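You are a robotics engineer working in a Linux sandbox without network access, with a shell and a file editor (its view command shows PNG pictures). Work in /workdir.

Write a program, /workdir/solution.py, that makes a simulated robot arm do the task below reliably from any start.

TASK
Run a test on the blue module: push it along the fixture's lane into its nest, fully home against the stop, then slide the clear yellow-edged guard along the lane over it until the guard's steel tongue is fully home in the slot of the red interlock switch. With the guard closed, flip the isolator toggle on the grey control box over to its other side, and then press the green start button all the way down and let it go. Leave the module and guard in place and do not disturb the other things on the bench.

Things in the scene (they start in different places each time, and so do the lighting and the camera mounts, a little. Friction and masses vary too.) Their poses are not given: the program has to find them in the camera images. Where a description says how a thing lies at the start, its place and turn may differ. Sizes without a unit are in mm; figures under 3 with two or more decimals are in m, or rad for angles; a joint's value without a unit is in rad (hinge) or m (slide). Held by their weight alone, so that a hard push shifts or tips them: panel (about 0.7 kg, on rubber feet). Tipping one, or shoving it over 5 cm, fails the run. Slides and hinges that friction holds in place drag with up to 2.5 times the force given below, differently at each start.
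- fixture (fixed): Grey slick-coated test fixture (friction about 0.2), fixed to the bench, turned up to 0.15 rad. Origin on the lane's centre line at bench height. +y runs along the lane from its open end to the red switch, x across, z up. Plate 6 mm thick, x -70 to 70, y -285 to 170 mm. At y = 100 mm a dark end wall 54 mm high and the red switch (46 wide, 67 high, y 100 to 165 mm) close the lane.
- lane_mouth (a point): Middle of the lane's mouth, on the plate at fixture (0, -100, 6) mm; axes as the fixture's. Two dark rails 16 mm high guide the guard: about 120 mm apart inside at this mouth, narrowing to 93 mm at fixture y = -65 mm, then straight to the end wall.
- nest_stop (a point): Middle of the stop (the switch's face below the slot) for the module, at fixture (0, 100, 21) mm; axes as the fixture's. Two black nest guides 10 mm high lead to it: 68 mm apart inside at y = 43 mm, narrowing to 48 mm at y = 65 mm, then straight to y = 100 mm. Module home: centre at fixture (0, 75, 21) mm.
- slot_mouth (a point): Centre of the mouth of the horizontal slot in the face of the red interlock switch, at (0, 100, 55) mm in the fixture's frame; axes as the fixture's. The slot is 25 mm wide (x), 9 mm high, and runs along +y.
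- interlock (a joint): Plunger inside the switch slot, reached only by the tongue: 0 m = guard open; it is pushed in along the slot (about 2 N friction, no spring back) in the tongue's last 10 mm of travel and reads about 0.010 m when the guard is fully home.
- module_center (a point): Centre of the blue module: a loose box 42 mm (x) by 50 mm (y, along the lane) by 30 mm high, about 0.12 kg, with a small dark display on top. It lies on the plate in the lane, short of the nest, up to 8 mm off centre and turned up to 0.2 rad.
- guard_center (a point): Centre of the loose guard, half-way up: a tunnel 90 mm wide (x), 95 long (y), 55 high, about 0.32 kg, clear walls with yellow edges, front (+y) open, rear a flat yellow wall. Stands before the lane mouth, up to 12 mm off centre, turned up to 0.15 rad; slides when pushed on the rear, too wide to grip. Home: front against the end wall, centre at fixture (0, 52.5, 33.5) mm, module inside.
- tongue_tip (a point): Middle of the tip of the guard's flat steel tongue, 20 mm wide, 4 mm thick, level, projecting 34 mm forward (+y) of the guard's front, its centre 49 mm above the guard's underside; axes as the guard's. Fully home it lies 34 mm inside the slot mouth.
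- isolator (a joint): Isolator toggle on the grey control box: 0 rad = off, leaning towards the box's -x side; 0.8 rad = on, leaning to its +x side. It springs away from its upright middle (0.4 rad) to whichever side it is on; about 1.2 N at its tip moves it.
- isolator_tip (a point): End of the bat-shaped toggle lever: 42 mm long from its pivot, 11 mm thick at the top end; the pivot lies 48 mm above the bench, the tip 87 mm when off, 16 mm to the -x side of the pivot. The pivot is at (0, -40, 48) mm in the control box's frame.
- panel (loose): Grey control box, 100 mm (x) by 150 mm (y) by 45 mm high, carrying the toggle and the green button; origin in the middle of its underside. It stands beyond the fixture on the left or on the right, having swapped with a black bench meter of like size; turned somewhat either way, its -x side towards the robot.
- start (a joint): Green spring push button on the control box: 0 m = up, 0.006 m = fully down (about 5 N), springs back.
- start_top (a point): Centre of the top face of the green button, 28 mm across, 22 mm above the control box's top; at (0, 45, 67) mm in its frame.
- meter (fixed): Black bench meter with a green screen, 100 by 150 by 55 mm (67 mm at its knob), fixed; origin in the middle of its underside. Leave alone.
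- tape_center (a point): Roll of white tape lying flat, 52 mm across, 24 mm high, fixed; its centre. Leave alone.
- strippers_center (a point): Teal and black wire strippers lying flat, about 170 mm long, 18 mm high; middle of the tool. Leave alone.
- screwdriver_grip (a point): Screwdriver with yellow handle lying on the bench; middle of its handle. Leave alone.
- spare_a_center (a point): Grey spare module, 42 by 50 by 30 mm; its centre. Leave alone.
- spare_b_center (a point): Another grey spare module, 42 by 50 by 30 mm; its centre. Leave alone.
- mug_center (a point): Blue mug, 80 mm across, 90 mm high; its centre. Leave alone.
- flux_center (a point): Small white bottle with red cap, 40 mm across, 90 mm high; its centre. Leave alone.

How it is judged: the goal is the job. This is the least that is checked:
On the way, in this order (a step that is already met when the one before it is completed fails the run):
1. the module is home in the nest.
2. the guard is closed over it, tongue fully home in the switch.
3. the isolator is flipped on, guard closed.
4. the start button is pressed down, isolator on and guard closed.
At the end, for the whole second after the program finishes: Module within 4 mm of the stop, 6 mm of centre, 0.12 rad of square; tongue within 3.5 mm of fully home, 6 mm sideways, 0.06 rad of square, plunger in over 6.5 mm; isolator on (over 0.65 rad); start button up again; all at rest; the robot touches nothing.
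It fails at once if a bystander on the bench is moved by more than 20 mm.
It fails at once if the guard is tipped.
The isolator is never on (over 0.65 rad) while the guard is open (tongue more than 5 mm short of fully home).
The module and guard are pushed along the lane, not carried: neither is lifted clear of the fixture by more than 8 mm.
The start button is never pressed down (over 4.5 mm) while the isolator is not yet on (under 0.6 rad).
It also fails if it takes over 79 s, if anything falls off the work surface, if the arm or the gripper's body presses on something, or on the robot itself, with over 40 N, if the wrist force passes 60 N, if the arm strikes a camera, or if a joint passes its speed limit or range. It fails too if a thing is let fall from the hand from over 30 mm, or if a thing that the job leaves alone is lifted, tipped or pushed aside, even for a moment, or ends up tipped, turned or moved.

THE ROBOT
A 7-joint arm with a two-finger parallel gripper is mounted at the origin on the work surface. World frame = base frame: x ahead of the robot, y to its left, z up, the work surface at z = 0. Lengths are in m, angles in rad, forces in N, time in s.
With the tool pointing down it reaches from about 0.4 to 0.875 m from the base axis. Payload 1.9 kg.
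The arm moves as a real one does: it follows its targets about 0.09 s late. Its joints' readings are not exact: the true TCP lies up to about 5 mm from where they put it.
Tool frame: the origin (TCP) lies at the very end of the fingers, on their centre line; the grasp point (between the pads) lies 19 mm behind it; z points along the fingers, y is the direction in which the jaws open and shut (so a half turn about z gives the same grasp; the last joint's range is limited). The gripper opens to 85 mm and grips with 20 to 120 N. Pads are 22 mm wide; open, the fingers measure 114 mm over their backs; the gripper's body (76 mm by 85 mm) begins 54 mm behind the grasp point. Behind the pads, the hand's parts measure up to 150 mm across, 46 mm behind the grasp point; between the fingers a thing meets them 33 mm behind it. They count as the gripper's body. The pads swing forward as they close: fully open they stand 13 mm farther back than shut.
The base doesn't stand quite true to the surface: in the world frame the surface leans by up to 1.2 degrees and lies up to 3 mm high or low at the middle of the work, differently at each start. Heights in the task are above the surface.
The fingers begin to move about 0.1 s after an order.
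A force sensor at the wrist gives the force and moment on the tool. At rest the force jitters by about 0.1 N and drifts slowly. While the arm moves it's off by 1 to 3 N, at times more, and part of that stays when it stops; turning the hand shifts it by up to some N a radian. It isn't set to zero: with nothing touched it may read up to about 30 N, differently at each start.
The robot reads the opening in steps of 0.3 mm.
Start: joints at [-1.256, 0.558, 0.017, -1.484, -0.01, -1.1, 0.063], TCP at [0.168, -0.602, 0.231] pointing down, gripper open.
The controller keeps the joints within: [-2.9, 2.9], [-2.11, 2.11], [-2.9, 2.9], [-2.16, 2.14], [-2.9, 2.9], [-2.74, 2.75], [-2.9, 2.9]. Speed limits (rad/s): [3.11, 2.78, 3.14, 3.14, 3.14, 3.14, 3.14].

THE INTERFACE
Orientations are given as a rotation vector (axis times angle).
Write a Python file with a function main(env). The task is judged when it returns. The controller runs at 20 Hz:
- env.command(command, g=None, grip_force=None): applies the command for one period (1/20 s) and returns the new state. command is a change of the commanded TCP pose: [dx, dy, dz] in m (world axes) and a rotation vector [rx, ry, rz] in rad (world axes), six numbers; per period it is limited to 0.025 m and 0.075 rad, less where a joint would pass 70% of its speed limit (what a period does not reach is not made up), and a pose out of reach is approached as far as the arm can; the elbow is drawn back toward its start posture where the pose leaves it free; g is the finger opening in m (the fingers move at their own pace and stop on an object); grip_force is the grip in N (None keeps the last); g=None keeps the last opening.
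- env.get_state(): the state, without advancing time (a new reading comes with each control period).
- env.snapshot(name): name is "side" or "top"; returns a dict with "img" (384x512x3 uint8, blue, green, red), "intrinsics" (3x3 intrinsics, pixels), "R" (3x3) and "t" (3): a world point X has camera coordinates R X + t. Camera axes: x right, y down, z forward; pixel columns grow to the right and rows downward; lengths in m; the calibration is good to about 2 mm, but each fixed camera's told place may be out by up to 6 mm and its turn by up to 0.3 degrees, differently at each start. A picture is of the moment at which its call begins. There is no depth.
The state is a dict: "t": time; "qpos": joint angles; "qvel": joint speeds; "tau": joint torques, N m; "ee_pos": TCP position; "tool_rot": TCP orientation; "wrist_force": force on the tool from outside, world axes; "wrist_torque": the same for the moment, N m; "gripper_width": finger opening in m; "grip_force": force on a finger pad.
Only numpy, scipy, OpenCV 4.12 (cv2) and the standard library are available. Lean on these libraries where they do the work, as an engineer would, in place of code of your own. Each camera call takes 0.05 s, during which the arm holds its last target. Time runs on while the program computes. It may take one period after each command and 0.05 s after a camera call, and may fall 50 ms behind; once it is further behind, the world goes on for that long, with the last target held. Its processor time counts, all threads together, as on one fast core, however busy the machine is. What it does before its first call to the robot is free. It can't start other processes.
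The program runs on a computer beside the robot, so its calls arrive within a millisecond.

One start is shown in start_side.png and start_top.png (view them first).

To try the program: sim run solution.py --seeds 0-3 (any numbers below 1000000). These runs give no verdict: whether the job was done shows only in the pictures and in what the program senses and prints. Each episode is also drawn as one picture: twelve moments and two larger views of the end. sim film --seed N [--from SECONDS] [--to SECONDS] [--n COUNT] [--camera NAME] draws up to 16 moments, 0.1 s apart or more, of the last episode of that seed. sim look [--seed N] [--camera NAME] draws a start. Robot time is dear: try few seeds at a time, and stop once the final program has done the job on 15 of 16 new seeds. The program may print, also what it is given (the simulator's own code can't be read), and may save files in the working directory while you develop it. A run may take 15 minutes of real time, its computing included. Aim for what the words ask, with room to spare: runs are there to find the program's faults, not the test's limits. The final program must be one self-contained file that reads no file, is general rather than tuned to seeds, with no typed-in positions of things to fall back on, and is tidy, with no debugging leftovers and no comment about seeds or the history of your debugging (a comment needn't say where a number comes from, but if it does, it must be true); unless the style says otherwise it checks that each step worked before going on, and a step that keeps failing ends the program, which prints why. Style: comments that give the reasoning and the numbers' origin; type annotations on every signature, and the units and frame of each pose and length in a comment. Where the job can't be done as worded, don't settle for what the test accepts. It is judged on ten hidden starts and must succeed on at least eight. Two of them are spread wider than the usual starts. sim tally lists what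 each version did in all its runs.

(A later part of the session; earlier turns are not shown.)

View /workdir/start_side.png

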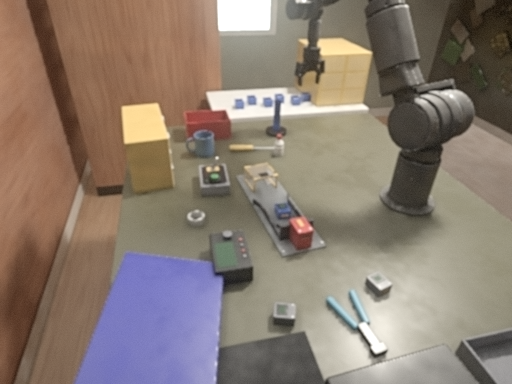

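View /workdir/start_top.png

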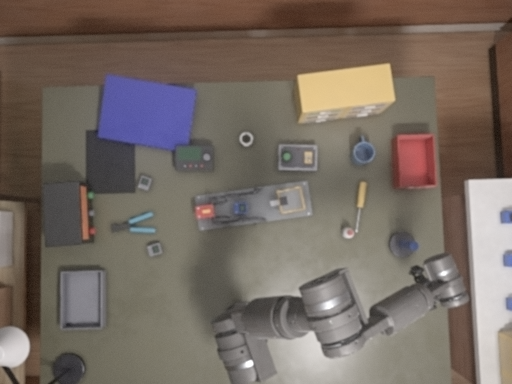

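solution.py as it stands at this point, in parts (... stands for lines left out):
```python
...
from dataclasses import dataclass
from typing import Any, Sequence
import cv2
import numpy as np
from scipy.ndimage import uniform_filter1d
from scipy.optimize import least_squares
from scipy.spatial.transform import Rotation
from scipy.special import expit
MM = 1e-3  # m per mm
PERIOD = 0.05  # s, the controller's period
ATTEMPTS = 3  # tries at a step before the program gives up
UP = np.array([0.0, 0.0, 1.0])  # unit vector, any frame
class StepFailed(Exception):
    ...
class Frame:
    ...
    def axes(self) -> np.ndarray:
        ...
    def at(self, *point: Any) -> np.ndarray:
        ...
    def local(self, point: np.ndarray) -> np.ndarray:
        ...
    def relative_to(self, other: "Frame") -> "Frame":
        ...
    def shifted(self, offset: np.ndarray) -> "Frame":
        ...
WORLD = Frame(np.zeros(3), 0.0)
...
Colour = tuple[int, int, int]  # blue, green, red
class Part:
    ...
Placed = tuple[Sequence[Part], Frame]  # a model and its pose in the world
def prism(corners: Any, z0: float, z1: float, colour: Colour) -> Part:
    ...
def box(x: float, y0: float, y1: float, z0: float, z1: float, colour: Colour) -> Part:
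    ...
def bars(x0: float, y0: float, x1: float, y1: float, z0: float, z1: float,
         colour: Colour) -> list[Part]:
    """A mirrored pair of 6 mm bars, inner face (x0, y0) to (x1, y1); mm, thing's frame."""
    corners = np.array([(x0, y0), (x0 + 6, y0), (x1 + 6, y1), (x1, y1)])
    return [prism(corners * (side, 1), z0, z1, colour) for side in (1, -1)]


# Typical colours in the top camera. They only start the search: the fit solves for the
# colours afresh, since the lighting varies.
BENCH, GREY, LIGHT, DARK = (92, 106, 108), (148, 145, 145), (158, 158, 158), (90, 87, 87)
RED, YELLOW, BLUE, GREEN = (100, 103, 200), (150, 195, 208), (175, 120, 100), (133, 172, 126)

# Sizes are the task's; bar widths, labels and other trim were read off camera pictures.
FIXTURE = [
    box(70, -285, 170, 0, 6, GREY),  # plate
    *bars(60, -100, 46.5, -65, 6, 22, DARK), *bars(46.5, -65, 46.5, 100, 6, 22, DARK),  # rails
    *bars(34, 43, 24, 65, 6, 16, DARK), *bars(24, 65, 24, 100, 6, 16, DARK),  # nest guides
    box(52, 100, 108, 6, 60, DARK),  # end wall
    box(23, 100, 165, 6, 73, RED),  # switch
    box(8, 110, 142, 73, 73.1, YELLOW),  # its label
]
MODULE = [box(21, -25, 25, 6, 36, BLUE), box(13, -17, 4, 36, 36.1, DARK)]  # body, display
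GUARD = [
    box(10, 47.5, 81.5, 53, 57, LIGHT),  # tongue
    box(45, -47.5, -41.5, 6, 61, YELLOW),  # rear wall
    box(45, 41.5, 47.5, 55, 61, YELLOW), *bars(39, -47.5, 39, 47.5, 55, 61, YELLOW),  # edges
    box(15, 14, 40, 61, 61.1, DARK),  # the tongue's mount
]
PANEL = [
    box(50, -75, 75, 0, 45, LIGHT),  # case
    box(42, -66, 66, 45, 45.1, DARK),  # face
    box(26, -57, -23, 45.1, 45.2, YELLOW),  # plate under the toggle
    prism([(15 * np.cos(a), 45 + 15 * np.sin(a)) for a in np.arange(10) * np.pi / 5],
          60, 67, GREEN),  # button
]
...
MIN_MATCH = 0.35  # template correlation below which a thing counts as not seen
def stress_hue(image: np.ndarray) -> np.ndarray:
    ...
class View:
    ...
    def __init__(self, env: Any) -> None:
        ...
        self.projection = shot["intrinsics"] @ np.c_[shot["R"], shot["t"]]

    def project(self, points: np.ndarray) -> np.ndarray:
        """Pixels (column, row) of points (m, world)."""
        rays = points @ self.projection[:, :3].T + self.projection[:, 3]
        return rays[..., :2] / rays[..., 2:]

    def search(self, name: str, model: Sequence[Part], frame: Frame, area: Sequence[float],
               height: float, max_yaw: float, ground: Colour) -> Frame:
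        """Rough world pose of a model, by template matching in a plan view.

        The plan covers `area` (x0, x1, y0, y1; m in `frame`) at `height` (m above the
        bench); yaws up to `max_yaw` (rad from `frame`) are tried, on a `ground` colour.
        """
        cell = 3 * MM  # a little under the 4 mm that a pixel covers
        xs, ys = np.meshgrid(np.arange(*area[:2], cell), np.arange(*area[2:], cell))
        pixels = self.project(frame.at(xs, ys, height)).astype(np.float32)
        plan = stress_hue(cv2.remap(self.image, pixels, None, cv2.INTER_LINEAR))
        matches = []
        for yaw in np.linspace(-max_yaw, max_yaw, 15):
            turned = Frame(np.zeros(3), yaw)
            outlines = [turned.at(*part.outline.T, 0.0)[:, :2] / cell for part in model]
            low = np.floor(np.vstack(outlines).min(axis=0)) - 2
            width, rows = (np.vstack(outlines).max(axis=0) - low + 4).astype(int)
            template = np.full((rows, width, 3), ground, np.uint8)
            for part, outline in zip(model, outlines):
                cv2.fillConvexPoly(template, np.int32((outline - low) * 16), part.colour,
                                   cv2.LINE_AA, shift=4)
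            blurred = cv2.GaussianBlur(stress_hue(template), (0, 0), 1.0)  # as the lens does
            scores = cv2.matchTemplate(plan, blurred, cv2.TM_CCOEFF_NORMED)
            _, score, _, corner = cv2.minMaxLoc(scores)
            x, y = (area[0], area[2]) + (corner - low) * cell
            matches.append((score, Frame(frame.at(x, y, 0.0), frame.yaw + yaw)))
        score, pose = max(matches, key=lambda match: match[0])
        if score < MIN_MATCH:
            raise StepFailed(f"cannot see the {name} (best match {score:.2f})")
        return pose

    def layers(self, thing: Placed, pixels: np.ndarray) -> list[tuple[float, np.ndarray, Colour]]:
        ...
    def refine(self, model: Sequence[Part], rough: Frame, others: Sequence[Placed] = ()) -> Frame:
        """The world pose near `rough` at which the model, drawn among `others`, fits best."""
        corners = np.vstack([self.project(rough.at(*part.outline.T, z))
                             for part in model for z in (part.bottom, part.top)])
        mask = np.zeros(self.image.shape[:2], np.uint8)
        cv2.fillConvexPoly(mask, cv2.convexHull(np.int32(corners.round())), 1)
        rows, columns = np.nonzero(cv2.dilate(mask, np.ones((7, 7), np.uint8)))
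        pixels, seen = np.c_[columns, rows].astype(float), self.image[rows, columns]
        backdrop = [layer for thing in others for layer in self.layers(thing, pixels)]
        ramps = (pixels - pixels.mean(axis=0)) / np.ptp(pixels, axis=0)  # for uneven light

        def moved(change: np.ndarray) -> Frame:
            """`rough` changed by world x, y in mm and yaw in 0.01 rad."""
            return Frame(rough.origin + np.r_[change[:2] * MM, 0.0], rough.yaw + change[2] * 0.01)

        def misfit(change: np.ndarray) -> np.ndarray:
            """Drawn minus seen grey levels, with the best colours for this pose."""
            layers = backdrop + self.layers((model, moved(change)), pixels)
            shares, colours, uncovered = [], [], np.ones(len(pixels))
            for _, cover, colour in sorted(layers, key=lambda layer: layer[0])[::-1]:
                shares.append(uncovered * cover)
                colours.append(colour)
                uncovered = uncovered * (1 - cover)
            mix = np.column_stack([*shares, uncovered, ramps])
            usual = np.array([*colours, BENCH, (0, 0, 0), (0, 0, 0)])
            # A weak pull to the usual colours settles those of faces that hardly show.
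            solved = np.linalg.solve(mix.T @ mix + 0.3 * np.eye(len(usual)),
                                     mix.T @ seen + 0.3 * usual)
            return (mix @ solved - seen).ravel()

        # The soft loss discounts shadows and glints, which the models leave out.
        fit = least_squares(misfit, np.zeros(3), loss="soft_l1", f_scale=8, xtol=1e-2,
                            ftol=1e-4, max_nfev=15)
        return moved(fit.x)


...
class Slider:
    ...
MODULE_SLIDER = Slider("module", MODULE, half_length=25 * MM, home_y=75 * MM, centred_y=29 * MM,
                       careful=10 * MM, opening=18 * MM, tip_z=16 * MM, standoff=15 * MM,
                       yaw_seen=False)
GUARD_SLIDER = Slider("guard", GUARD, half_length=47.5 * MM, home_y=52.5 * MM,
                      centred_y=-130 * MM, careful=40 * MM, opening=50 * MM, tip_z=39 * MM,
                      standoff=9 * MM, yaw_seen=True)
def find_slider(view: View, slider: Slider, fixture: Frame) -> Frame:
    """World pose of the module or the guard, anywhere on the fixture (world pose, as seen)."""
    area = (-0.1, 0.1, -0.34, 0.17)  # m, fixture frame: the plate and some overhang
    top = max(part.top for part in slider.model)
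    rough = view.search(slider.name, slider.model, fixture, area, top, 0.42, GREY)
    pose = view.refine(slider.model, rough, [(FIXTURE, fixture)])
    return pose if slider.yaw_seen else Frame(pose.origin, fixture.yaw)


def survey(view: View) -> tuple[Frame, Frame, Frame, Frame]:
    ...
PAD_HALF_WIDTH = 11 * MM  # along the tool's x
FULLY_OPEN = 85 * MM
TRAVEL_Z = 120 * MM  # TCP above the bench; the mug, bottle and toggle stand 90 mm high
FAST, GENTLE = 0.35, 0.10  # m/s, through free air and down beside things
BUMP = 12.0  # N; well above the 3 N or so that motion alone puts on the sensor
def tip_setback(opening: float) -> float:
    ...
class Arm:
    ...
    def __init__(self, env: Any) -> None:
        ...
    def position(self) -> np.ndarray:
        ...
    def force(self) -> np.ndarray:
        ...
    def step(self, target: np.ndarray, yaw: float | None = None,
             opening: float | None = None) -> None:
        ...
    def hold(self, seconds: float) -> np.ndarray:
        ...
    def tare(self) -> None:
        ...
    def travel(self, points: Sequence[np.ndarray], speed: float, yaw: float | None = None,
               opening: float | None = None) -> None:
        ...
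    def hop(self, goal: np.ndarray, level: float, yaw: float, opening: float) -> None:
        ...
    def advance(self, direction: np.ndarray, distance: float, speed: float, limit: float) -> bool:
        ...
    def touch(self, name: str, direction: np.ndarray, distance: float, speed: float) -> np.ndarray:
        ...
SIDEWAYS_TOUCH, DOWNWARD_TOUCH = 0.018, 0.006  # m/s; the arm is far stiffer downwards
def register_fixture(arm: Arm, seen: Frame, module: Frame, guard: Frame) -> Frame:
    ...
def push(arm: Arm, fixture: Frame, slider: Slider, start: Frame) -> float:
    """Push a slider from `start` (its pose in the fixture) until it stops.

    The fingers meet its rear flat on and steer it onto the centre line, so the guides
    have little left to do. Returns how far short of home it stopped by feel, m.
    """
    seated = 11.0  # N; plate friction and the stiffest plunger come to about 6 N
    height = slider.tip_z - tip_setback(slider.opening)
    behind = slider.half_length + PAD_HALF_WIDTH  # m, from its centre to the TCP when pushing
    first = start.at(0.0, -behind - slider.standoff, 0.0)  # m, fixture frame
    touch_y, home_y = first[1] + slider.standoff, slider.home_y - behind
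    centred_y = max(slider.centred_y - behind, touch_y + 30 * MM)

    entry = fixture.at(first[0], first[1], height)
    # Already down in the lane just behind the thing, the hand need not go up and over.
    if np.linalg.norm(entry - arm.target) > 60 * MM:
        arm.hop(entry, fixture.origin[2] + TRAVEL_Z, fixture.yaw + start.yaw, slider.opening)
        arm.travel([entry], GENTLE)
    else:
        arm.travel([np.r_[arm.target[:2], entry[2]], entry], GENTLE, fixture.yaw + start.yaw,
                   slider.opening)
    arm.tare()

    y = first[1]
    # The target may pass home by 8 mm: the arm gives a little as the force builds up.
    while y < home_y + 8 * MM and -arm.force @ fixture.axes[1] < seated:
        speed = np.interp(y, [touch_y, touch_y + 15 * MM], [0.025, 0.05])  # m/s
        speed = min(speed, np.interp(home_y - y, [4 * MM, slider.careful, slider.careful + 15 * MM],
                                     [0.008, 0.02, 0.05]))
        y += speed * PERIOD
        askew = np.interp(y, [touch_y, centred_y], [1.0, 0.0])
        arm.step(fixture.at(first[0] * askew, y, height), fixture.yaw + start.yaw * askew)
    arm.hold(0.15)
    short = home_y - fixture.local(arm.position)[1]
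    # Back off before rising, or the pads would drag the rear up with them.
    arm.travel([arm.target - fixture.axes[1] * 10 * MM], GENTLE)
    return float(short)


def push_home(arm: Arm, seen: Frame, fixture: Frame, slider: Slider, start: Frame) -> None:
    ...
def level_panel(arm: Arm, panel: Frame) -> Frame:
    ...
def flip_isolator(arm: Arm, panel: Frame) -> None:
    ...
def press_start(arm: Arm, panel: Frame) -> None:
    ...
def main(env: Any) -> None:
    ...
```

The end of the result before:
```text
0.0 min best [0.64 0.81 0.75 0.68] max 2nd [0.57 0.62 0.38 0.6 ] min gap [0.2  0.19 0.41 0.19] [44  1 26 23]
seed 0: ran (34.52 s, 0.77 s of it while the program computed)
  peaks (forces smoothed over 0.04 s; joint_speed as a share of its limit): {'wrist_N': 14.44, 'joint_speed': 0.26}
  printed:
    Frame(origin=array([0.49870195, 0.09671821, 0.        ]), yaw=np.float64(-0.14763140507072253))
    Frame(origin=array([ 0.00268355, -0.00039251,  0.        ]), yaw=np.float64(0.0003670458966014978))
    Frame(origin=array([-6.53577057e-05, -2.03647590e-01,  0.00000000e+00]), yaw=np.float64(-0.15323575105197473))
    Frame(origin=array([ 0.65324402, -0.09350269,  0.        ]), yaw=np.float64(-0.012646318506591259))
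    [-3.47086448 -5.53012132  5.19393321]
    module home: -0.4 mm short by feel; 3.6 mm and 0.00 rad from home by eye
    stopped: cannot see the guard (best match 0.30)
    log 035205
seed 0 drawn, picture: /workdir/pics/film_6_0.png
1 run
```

```bash
cd /workdir; cat > show.py <<'E'
import pickle,numpy as np,cv2,plot,sys
L,sh=pickle.load(open(f'data/log{sys.argv[1]}.pkl','rb'))
t=np.array([l[1]['t'] for l in L]);F=np.array([l[1]['wrist_force'] for l in L]);P=np.array([l[1]['ee_pos'] for l in L]);C=np.cumsum([l[0][:3] for l in L],0)+P[0]
a,b=(map(float,sys.argv[2:4]) if len(sys.argv)>2 else (0,99)); m=(t>a)&(t<b); F=F-np.median(F[m],0)
plot.plot(t[m],[('F:-12:12',F[m]),('F:-3:3',F[m]),('P',(P-P.mean(0)*[1,0,0])[m]),('z:0:0.14',P[m,2]),('w',np.array([l[1]['gripper_width'] for l in L])[m])],'pics/pl.png',H=220)
o=[cv2.resize(s['img'][110:270,150:350],None,fx=3,fy=3,interpolation=cv2.INTER_CUBIC) for n,i,s in sh]
o+=[o[0]*0]*(-len(o)%3)
cv2.imwrite('pics/g.png',np.vstack([np.hstack(o[i:i+3]) for i in range(0,len(o),3)]))
E
python3 show.py 035205
```

View /workdir/pics/g.png

View /workdir/pics/pl.png

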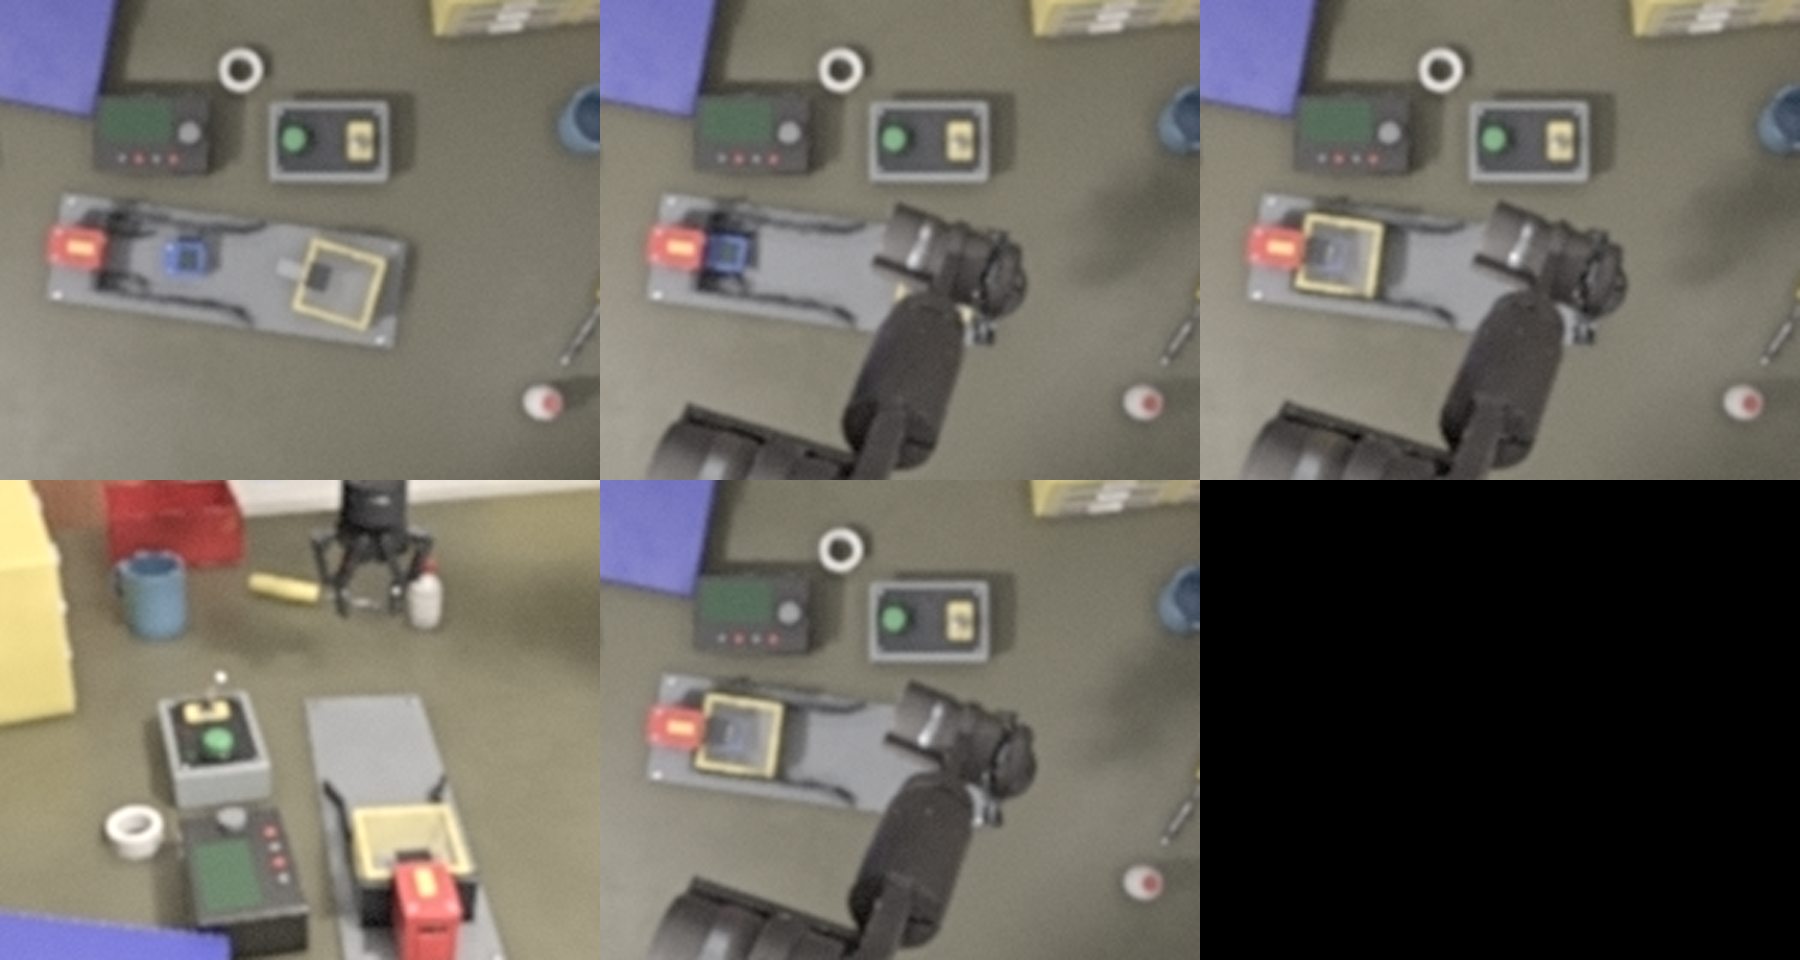

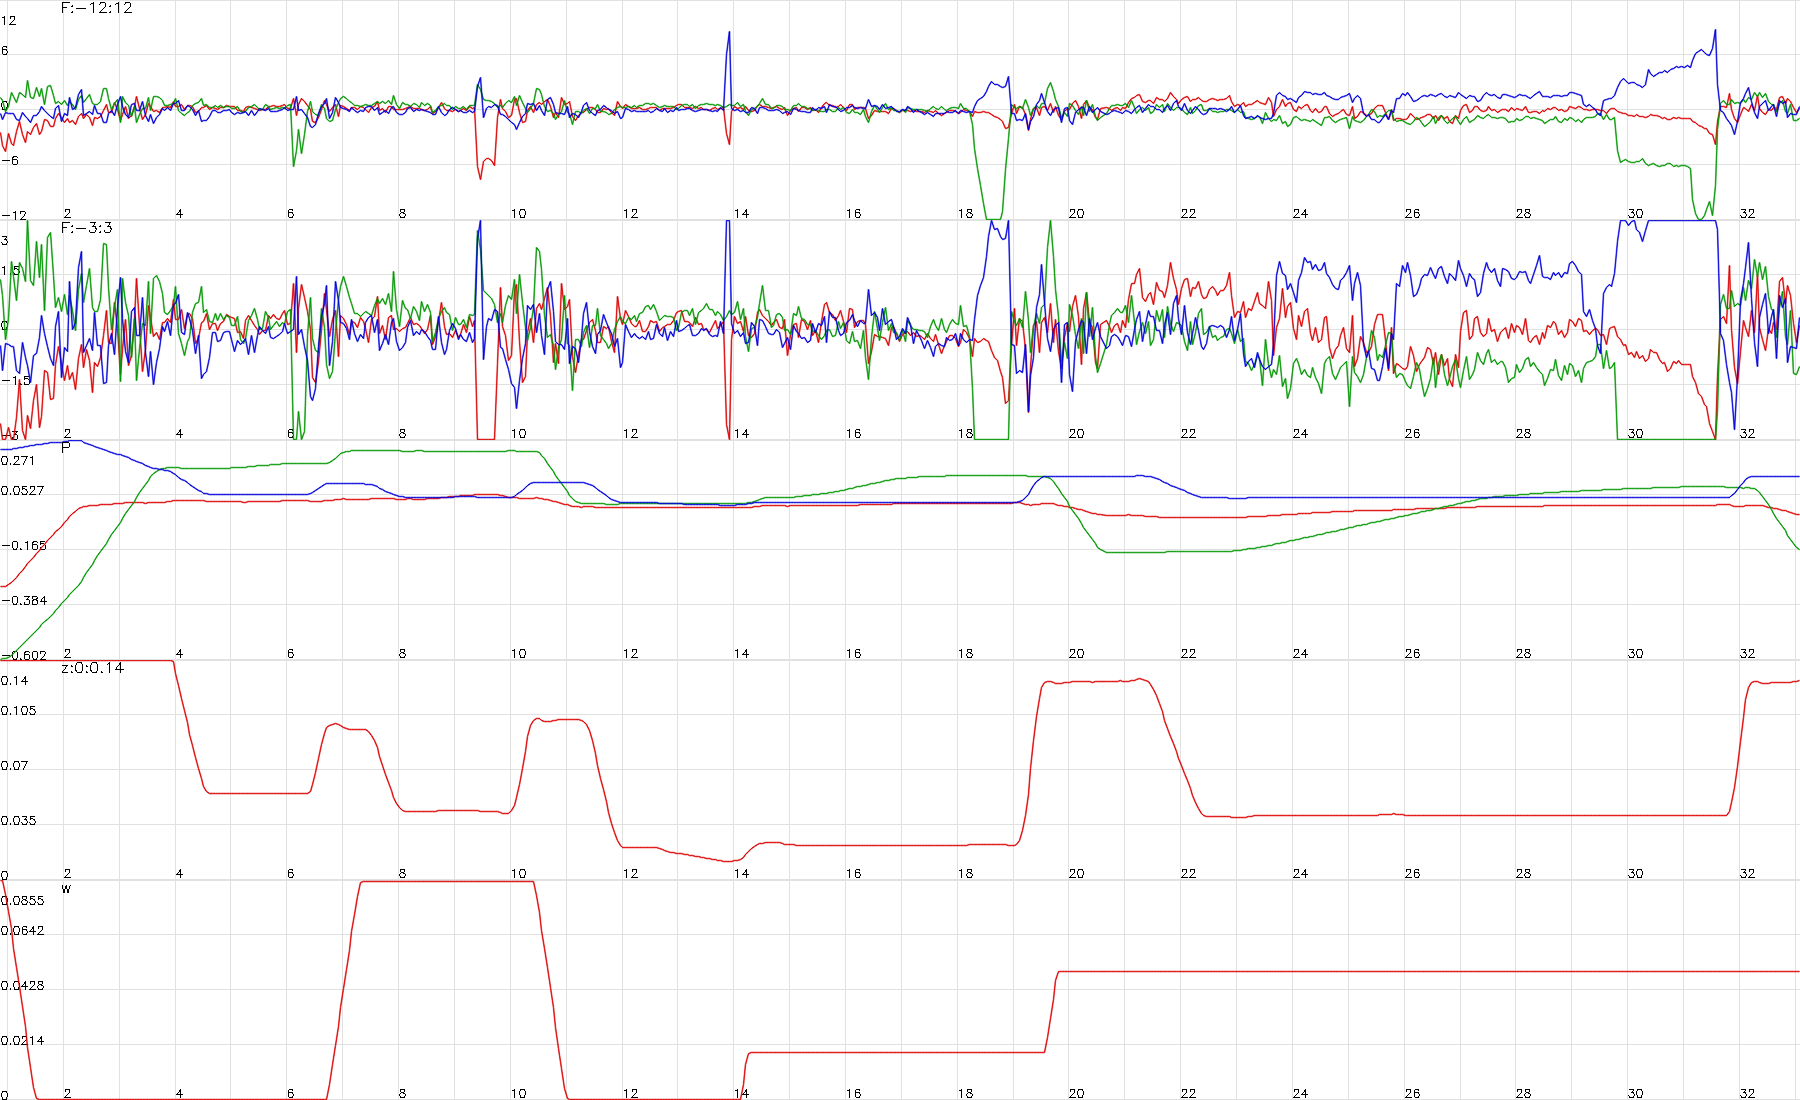

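```bash
cd /workdir; python3 - <<'E'
s=open('solution.py').read()
s=s.replace('''height: float, max_yaw: float, ground: Colour) -> Frame:''','''height: float, max_yaw: float, ground: Colour, ignore: Sequence[Part] = ()) -> Frame:''')
s=s.replace('''are tried, on a `ground` colour.
''','''are tried, on a `ground` colour.
        The parts in `ignore` (fixed in `frame`) are first painted over in that colour.
''')
s=s.replace('''        plan = stress_hue(cv2.remap(self.image, pixels, None, cv2.INTER_LINEAR))
''','''        image = self.image.copy()
        image[self.silhouette(ignore, frame, 1)] = ground
        plan = stress_hue(cv2.remap(image, pixels, None, cv2.INTER_LINEAR))
''')
s=s.replace('''    def search(self''','''    def silhouette(self, model: Sequence[Part], pose: Frame, margin: int) -> np.ndarray:
        """Mask of the pixels that a model at a world pose covers, grown by `margin` pixels."""
        mask = np.zeros(self.image.shape[:2], np.uint8)
        if model:
            corners = np.vstack([self.project(pose.at(*part.outline.T, z))
                                 for part in model for z in (part.bottom, part.top)])
            cv2.fillConvexPoly(mask, cv2.convexHull(np.int32(corners.round())), 1)
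        return cv2.dilate(mask, None, iterations=margin) > 0

    def search(self''')
a=s.index("        corners = np.vstack([self.project(rough.at"); b=s.index("        pixels, seen = np.c_")
s=s[:a]+"        rows, columns = np.nonzero(self.silhouette(model, rough, 3))\n"+s[b:]
s=s.replace('''FIXTURE = [
''','''SWITCH = box(23, 100, 165, 6, 73, RED)
FIXTURE = [
''').replace('''    box(23, 100, 165, 6, 73, RED),  # switch
    box(8, 110, 142, 73, 73.1, YELLOW),  # its label''','''    SWITCH, box(8, 110, 142, 73, 73.1, YELLOW),  # with its label''')
s=s.replace('''    rough = view.search(slider.name, slider.model, fixture, area, top, 0.42, GREY)''','''    # The switch's strong red would spoil the match of a thing that is home against it.
    rough = view.search(slider.name, slider.model, fixture, area, top, 0.42, GREY, [SWITCH])''')
s=s.replace("seated = 11.0  # N; plate friction and the stiffest plunger come to about 6 N","seated = 13.0  # N; plate friction and the stiffest plunger come to about 7 N")
open('solution.py','w').write(s)
E
cat > t5.py <<'E'
import solution as S, numpy as np, cv2, pickle, sys, glob
class Env:
    def __init__(s,i): s.i=i
    def snapshot(s,n): return s.i
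sc=[]; mm=cv2.minMaxLoc
def spy(a): r=mm(a); sc.append(r[1]); return r
cv2.minMaxLoc=spy
for fn in sorted(glob.glob('data/log*')):
    L,sh=pickle.load(open(fn,'rb')); T=[s for n,i,s in sh if n=='top']
    f,m,g,p=S.survey(S.View(Env(T[0]))); out=fn
    for im,sl in zip(T[1:3],(S.MODULE_SLIDER,S.GUARD_SLIDER)):
        sc.clear()
        try: q=S.find_slider(S.View(Env(im)),sl,f).relative_to(f); out+=' | %s %.1f %.1f %.3f sc %.2f'%(sl.name,q.origin[0]*1e3,(q.origin[1]-sl.home_y)*1e3,q.yaw,max(sc))
        except S.StepFailed as e: out+=str(e)
    print(out)
E
python3 t5.py;cat solution.py devtail.py > dev.py; sim run dev.py --seeds 33
```

```text
data/log035205.pkl | module 2.1 2.5 0.000 sc 0.49 | guard 0.4 4.6 0.005 sc 0.70
seed 33: ran (50.35 s, 0.65 s of it while the program computed)
  peaks (forces smoothed over 0.04 s; joint_speed as a share of its limit): {'wrist_N': 16.6, 'joint_speed': 0.28}
  printed:
    Frame(origin=array([ 0.46835959, -0.01367926,  0.        ]), yaw=np.float64(-0.10497718330457072))
    Frame(origin=array([-0.00186873, -0.01183883,  0.        ]), yaw=np.float64(0.0007737752093888994))
    Frame(origin=array([-0.00554423, -0.20691492,  0.        ]), yaw=np.float64(0.12979803090665773))
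    Frame(origin=array([0.64726177, 0.13484367, 0.        ]), yaw=np.float64(-0.11925517927714306))
    [ 2.74405316 -2.32002839  2.10233651]
    module home: 0.4 mm short by feel; 3.4 mm and 0.00 rad from home by eye
    guard home: 0.4 mm short by feel; 2.3 mm and -0.01 rad from home by eye
    Frame(origin=array([ 0.65000582,  0.13252364, -0.0006596 ]), yaw=np.float64(-0.11925517927714306))
    [0.00010016 0.04467508 0.06040837] [-3.43002315 -0.6403504  13.34611242]
    test started
    log 004817
seed 33 drawn, picture: /workdir/pics/film_7_33.png
1 run
```

```bash
cd /workdir; python3 show.py 004817 36 51; python3 t5.py; python3 - <<'E'
import pickle,numpy as np,solution as S
np.set_printoptions(precision=2,suppress=True)
L,sh=pickle.load(open('data/log004817.pkl','rb'))
p=S.Frame(np.array([ 0.65000582,  0.13252364, -0.0006596 ]),-0.119255)
Z=None
for c,s in L:
    q=p.local(s['ee_pos'])*1e3
    if s['t']>40 and q[2]<74:
        if Z is None: Z=s['wrist_force']
        print(round(s['t'],2),q,'face %.1f'%(q[0]-25),p.axes@(s['wrist_force']-Z))
E
```

View /workdir/pics/g.png

View /workdir/pics/pl.png

```text
data/log004817.pkl | module -3.2 -1.3 0.000 sc 0.65 | guard -1.5 1.7 -0.012 sc 0.72
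data/log035205.pkl | module 2.1 2.5 0.000 sc 0.49 | guard 0.4 4.6 0.005 sc 0.70
40.65 [ -6.92 -42.46  71.91] face -31.9 [0. 0. 0.]
40.7 [ -7.01 -42.48  70.16] face -32.0 [ 0.24  0.01 -0.04]
40.75 [ -6.95 -42.45  69.63] face -32.0 [0.19 0.02 0.15]
40.8 [ -6.82 -42.41  69.65] face -31.8 [0.12 0.09 0.58]
40.85 [ -6.77 -42.39  69.66] face -31.8 [ 0.28 -0.02  0.72]
40.9 [ -6.77 -42.4   69.64] face -31.8 [ 0.19 -0.1   0.59]
40.95 [ -6.81 -42.1   69.61] face -31.8 [ 0.08 -0.15  0.47]
41.0 [ -6.89 -41.58  69.53] face -31.9 [ 0.4  -0.17  0.78]
41.05 [ -6.82 -41.42  69.53] face -31.8 [ 0.33 -0.05  0.51]
41.1 [ -6.79 -41.3   69.51] face -31.8 [0.12 0.03 0.61]
41.15 [ -6.81 -41.1   69.49] face -31.8 [ 0.25 -0.13  0.56]
41.2 [ -6.82 -40.91  69.47] face -31.8 [ 0.04 -0.27  0.76]
41.25 [ -6.83 -40.72  69.44] face -31.8 [-0.05 -0.18  0.5 ]
41.3 [ -6.94 -40.55  69.45] face -31.9 [-0.16 -0.17  0.46]
41.35 [ -6.3  -40.15  69.73] face -31.3 [-0.24 -0.17  0.13]
41.4 [ -5.02 -39.55  70.03] face -30.0 [-0.06 -0.01  0.25]
41.45 [ -3.89 -38.99  70.15] face -28.9 [-0.03  0.25  0.11]
41.5 [ -3.02 -38.5   70.14] face -28.0 [-0.38 -0.03  0.51]
41.55 [ -2.31 -38.07  70.1 ] face -27.3 [-0.11 -0.16  0.35]
41.6 [ -1.63 -37.66  70.09] face -26.6 [ 0.17 -0.07  0.53]
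41.65 [ -0.9  -37.51  70.12] face -25.9 [-0.02  0.13  0.18]
41.7 [ -0.09 -37.75  70.16] face -25.1 [ 0.23 -0.    0.31]
41.75 [  0.75 -38.23  70.23] face -24.3 [ 0.   -0.16  0.33]
41.8 [  1.58 -38.76  70.29] face -23.4 [-0.02  0.01  0.73]
41.85 [  2.37 -39.23  70.33] face -22.6 [-0.07  0.04  0.37]
41.9 [  3.12 -39.6   70.36] face -21.9 [0.45 0.19 0.44]
41.95 [  3.82 -39.88  70.38] face -21.2 [-0.11  0.11  0.51]
42.0 [  4.46 -40.05  70.38] face -20.5 [-0.77  0.52  0.69]
42.05 [  4.74 -40.11  70.33] face -20.3 [-2.27  0.71  2.15]
42.1 [  5.12 -40.08  70.31] face -19.9 [-3.08  0.25  4.25]
42.15 [  5.68 -40.04  70.35] face -19.3 [-3.32 -0.32  4.47]
42.2 [  6.42 -40.26  70.41] face -18.6 [-2.72  0.64  3.9 ]
42.25 [  6.67 -40.3   70.38] face -18.3 [-2.39  0.42  3.21]
42.3 [  6.69 -40.31  70.38] face -18.3 [-2.64  0.68  3.59]
42.35 [  6.7  -40.31  70.38] face -18.3 [-2.69  0.4   3.54]
42.4 [  6.71 -40.31  70.36] face -18.3 [-2.68  0.61  3.72]
42.45 [  6.73 -40.32  70.37] face -18.3 [-2.81  0.55  3.81]
42.5 [  6.73 -40.31  70.36] face -18.3 [-2.85  0.72  3.94]
42.55 [  6.75 -40.33  70.34] face -18.2 [-2.16  0.35  2.65]
42.6 [  6.76 -40.33  70.36] face -18.2 [-2.05  0.36  2.66]
42.65 [  6.76 -40.34  70.36] face -18.2 [-2.27  0.41  2.73]
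42.7 [  6.77 -40.33  70.36] face -18.2 [-2.52  0.12  2.77]
42.75 [  6.92 -40.29  70.12] face -18.1 [-1.12  0.19  3.36]
42.8 [  5.83 -40.56  69.37] face -19.2 [-0.78  1.52  1.43]
42.85 [  4.43 -41.09  69.69] face -20.6 [-0.87 -0.42 -1.69]
42.9 [  4.25 -41.13  72.83] face -20.7 [ 1.04  0.44 -1.53]
44.35 [-0.3  45.6  72.84] face -25.3 [-0.05  0.24  0.09]
44.4 [-0.35 45.55 72.21] face -25.3 [0.05 0.05 0.24]
44.45 [-0.26 45.54 72.2 ] face -25.3 [ 0.1  -0.25  0.43]
44.5 [-0.23 45.52 72.18] face -25.2 [ 0.26 -0.27  0.61]
44.55 [-0.26 45.48 72.14] face -25.3 [ 0.34 -0.1   0.43]
44.6 [-0.32 45.41 72.09] face -25.3 [ 0.12 -0.16  0.5 ]
44.65 [-0.37 45.36 72.05] face -25.4 [ 0.22 -0.16  0.54]
44.7 [-0.37 45.34 72.01] face -25.4 [ 0.36 -0.17  0.46]
44.75 [-0.34 45.31 71.94] face -25.3 [ 0.24 -0.17  0.56]
44.8 [-0.3  45.32 71.9 ] face -25.3 [0.25 0.04 0.57]
44.85 [-0.26 45.3  71.84] face -25.3 [ 0.29 -0.04  0.41]
44.9 [-0.2  45.29 71.79] face -25.2 [ 0.32 -0.12  0.54]
44.95 [-0.15 45.29 71.75] face -25.1 [ 0.32 -0.09  0.67]
45.0 [-0.09 45.31 71.71] face -25.1 [ 0.42 -0.13  0.5 ]
45.05 [-0.02 45.3  71.66] face -25.0 [ 0.2  -0.1   0.63]
45.1 [ 0.08 45.21 71.61] face -24.9 [-0.11 -0.08  0.66]
45.15 [ 0.28 44.86 71.57] face -24.7 [ 0.33 -0.06  0.47]
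45.2 [ 0.47 44.54 71.54] face -24.5 [ 0.33 -0.12  0.44]
45.25 [ 0.64 44.29 71.49] face -24.4 [ 0.36 -0.31  0.7 ]
45.3 [ 0.76 44.15 71.39] face -24.2 [ 0.29 -0.21  0.49]
45.35 [ 0.77 44.02 71.  ] face -24.2 [0.08 0.02 0.49]
45.4 [ 0.67 43.9  70.43] face -24.3 [ 0.2  -0.06  0.73]
45.45 [ 0.57 43.79 69.85] face -24.4 [ 0.16 -0.07  0.51]
45.5 [ 0.48 43.71 69.34] face -24.5 [0.18 0.03 0.51]
45.55 [ 0.37 43.85 68.88] face -24.6 [ 0.21 -0.29  0.19]
45.6 [ 0.21 44.32 68.48] face -24.8 [0.43 0.1  0.23]
45.65 [ 0.09 44.64 68.14] face -24.9 [ 0.1  -0.26  0.62]
45.7 [ 0.06 44.74 67.88] face -24.9 [ 0.37 -0.18  0.57]
45.75 [ 0.07 44.72 67.64] face -24.9 [ 0.45 -0.27  0.27]
45.8 [ 0.08 44.71 67.39] face -24.9 [ 0.29 -0.21  0.34]
45.85 [ 0.08 44.7  67.15] face -24.9 [0.12 0.11 0.64]
45.9 [ 0.08 44.68 66.91] face -24.9 [ 0.19 -0.04  0.61]
45.95 [ 0.08 44.67 66.66] face -24.9 [0.08 0.1  1.77]
46.0 [ 0.09 44.66 66.46] face -24.9 [-0.04  0.17  1.89]
46.05 [ 0.09 44.66 66.25] face -24.9 [-0.18  0.26  2.1 ]
46.1 [ 0.09 44.65 66.02] face -24.9 [-0.38  0.27  2.31]
46.15 [ 0.09 44.65 65.77] face -24.9 [-0.3   0.54  2.47]
46.2 [ 0.1  44.64 65.52] face -24.9 [-0.51  0.55  2.49]
46.25 [ 0.09 44.64 65.25] face -24.9 [-0.56  0.65  2.72]
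46.3 [ 0.08 44.66 64.99] face -24.9 [-0.68  0.45  2.84]
46.35 [ 0.04 44.73 64.71] face -25.0 [-0.11 -1.52  2.94]
46.4 [ 0.08 44.67 64.43] face -24.9 [-0.62 -0.08  3.13]
46.45 [ 0.1  44.65 64.15] face -24.9 [-0.92  0.44  3.29]
46.5 [ 0.09 44.64 63.89] face -24.9 [-0.85  0.46  3.35]
46.55 [ 0.09 44.64 63.64] face -24.9 [-1.06  0.09  3.78]
46.6 [ 0.09 44.64 63.39] face -24.9 [-1.01  0.12  3.69]
46.65 [ 0.09 44.64 63.15] face -24.9 [-0.94  0.05  3.79]
46.7 [ 0.08 44.65 62.9 ] face -24.9 [-1.17 -0.1   3.96]
46.75 [ 0.08 44.64 62.65] face -24.9 [-1.2  -0.13  4.12]
46.8 [ 0.07 44.65 62.4 ] face -24.9 [-1.22 -0.21  4.28]
46.85 [ 0.07 44.66 62.15] face -24.9 [-0.96 -0.64  4.47]
46.9 [ 0.07 44.65 61.9 ] face -24.9 [-1.06 -0.68  4.61]
46.95 [ 0.07 44.65 61.66] face -24.9 [-1.17 -0.65  4.97]
47.0 [ 0.07 44.66 61.41] face -24.9 [-1.23 -0.63  4.88]
47.05 [ 0.06 44.66 61.16] face -24.9 [-1.16 -0.5   5.13]
47.1 [ 0.06 44.66 60.91] face -24.9 [-1.15 -0.75  5.29]
47.15 [ 0.05 44.65 60.65] face -25.0 [-0.93 -0.8   5.32]
47.2 [ 0.06 44.66 60.5 ] face -24.9 [-1.6  -0.96  9.76]
47.25 [ 0.08 44.67 60.45] face -24.9 [-2.31 -1.06 12.29]
47.3 [ 0.09 44.66 60.42] face -24.9 [-2.88 -1.07 13.32]
47.35 [ 0.1  44.67 60.41] face -24.9 [-3.   -1.06 14.  ]
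47.4 [ 0.1  44.68 60.41] face -24.9 [-3.21 -1.26 13.85]
47.45 [ 0.1  44.66 60.4 ] face -24.9 [-3.04 -1.3  13.77]
47.5 [ 0.1  44.67 60.41] face -24.9 [-3.16 -1.31 13.98]
47.55 [ 0.1  44.68 60.41] face -24.9 [-3.09 -1.22 13.86]
47.6 [ 0.1  44.68 60.4 ] face -24.9 [-3.21 -1.36 13.94]
47.65 [ 0.09 44.67 60.4 ] face -24.9 [-3.08 -1.24 13.88]
47.7 [ 0.1  44.67 60.4 ] face -24.9 [-3.19 -1.1  13.77]
47.75 [ 0.1  44.67 60.4 ] face -24.9 [-3.19 -1.29 13.9 ]
47.8 [ 0.1  44.66 60.4 ] face -24.9 [-3.03 -1.3  13.95]
47.85 [ 0.09 44.68 60.4 ] face -24.9 [-3.21 -1.15 13.82]
47.9 [ 0.1  44.67 60.4 ] face -24.9 [-3.02 -1.27 13.97]
47.95 [ 0.11 44.67 60.4 ] face -24.9 [-3.21 -1.19 13.93]
48.0 [ 0.1  44.67 60.4 ] face -24.9 [-3.03 -1.22 13.95]
48.05 [ 0.1  44.67 60.41] face -24.9 [-3.14 -1.17 13.8 ]
48.1 [ 0.01 44.65 60.42] face -25.0 [-0.99 -0.26 13.1 ]
48.15 [-0.02 44.63 60.43] face -25.0 [-0.08  0.32 12.74]
48.2 [-0.04 44.61 60.44] face -25.0 [ 1.22  0.77 12.37]
48.25 [-0.1  44.6  60.58] face -25.1 [2.13 1.03 6.18]
48.3 [-0.12 44.59 60.85] face -25.1 [2.7  1.24 5.04]
48.35 [-0.15 44.58 61.16] face -25.2 [3.45 1.82 4.73]
48.4 [-0.39 44.53 61.68] face -25.4 [4.87 0.72 4.34]
48.45 [-0.9  44.39 62.59] face -25.9 [4.12 0.86 3.62]
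48.5 [-1.31 44.33 63.77] face -26.3 [3.22 0.86 2.98]
48.55 [-1.48 44.16 65.04] face -26.5 [2.27 1.11 2.44]
48.6 [-1.7  43.95 66.27] face -26.7 [1.34 0.85 1.55]
48.65 [-2.6  43.35 67.86] face -27.6 [ 0.08 -0.43 -0.7 ]
48.7 [-4.16 42.44 71.11] face -29.2 [ 0.37  0.31 -1.52]
```

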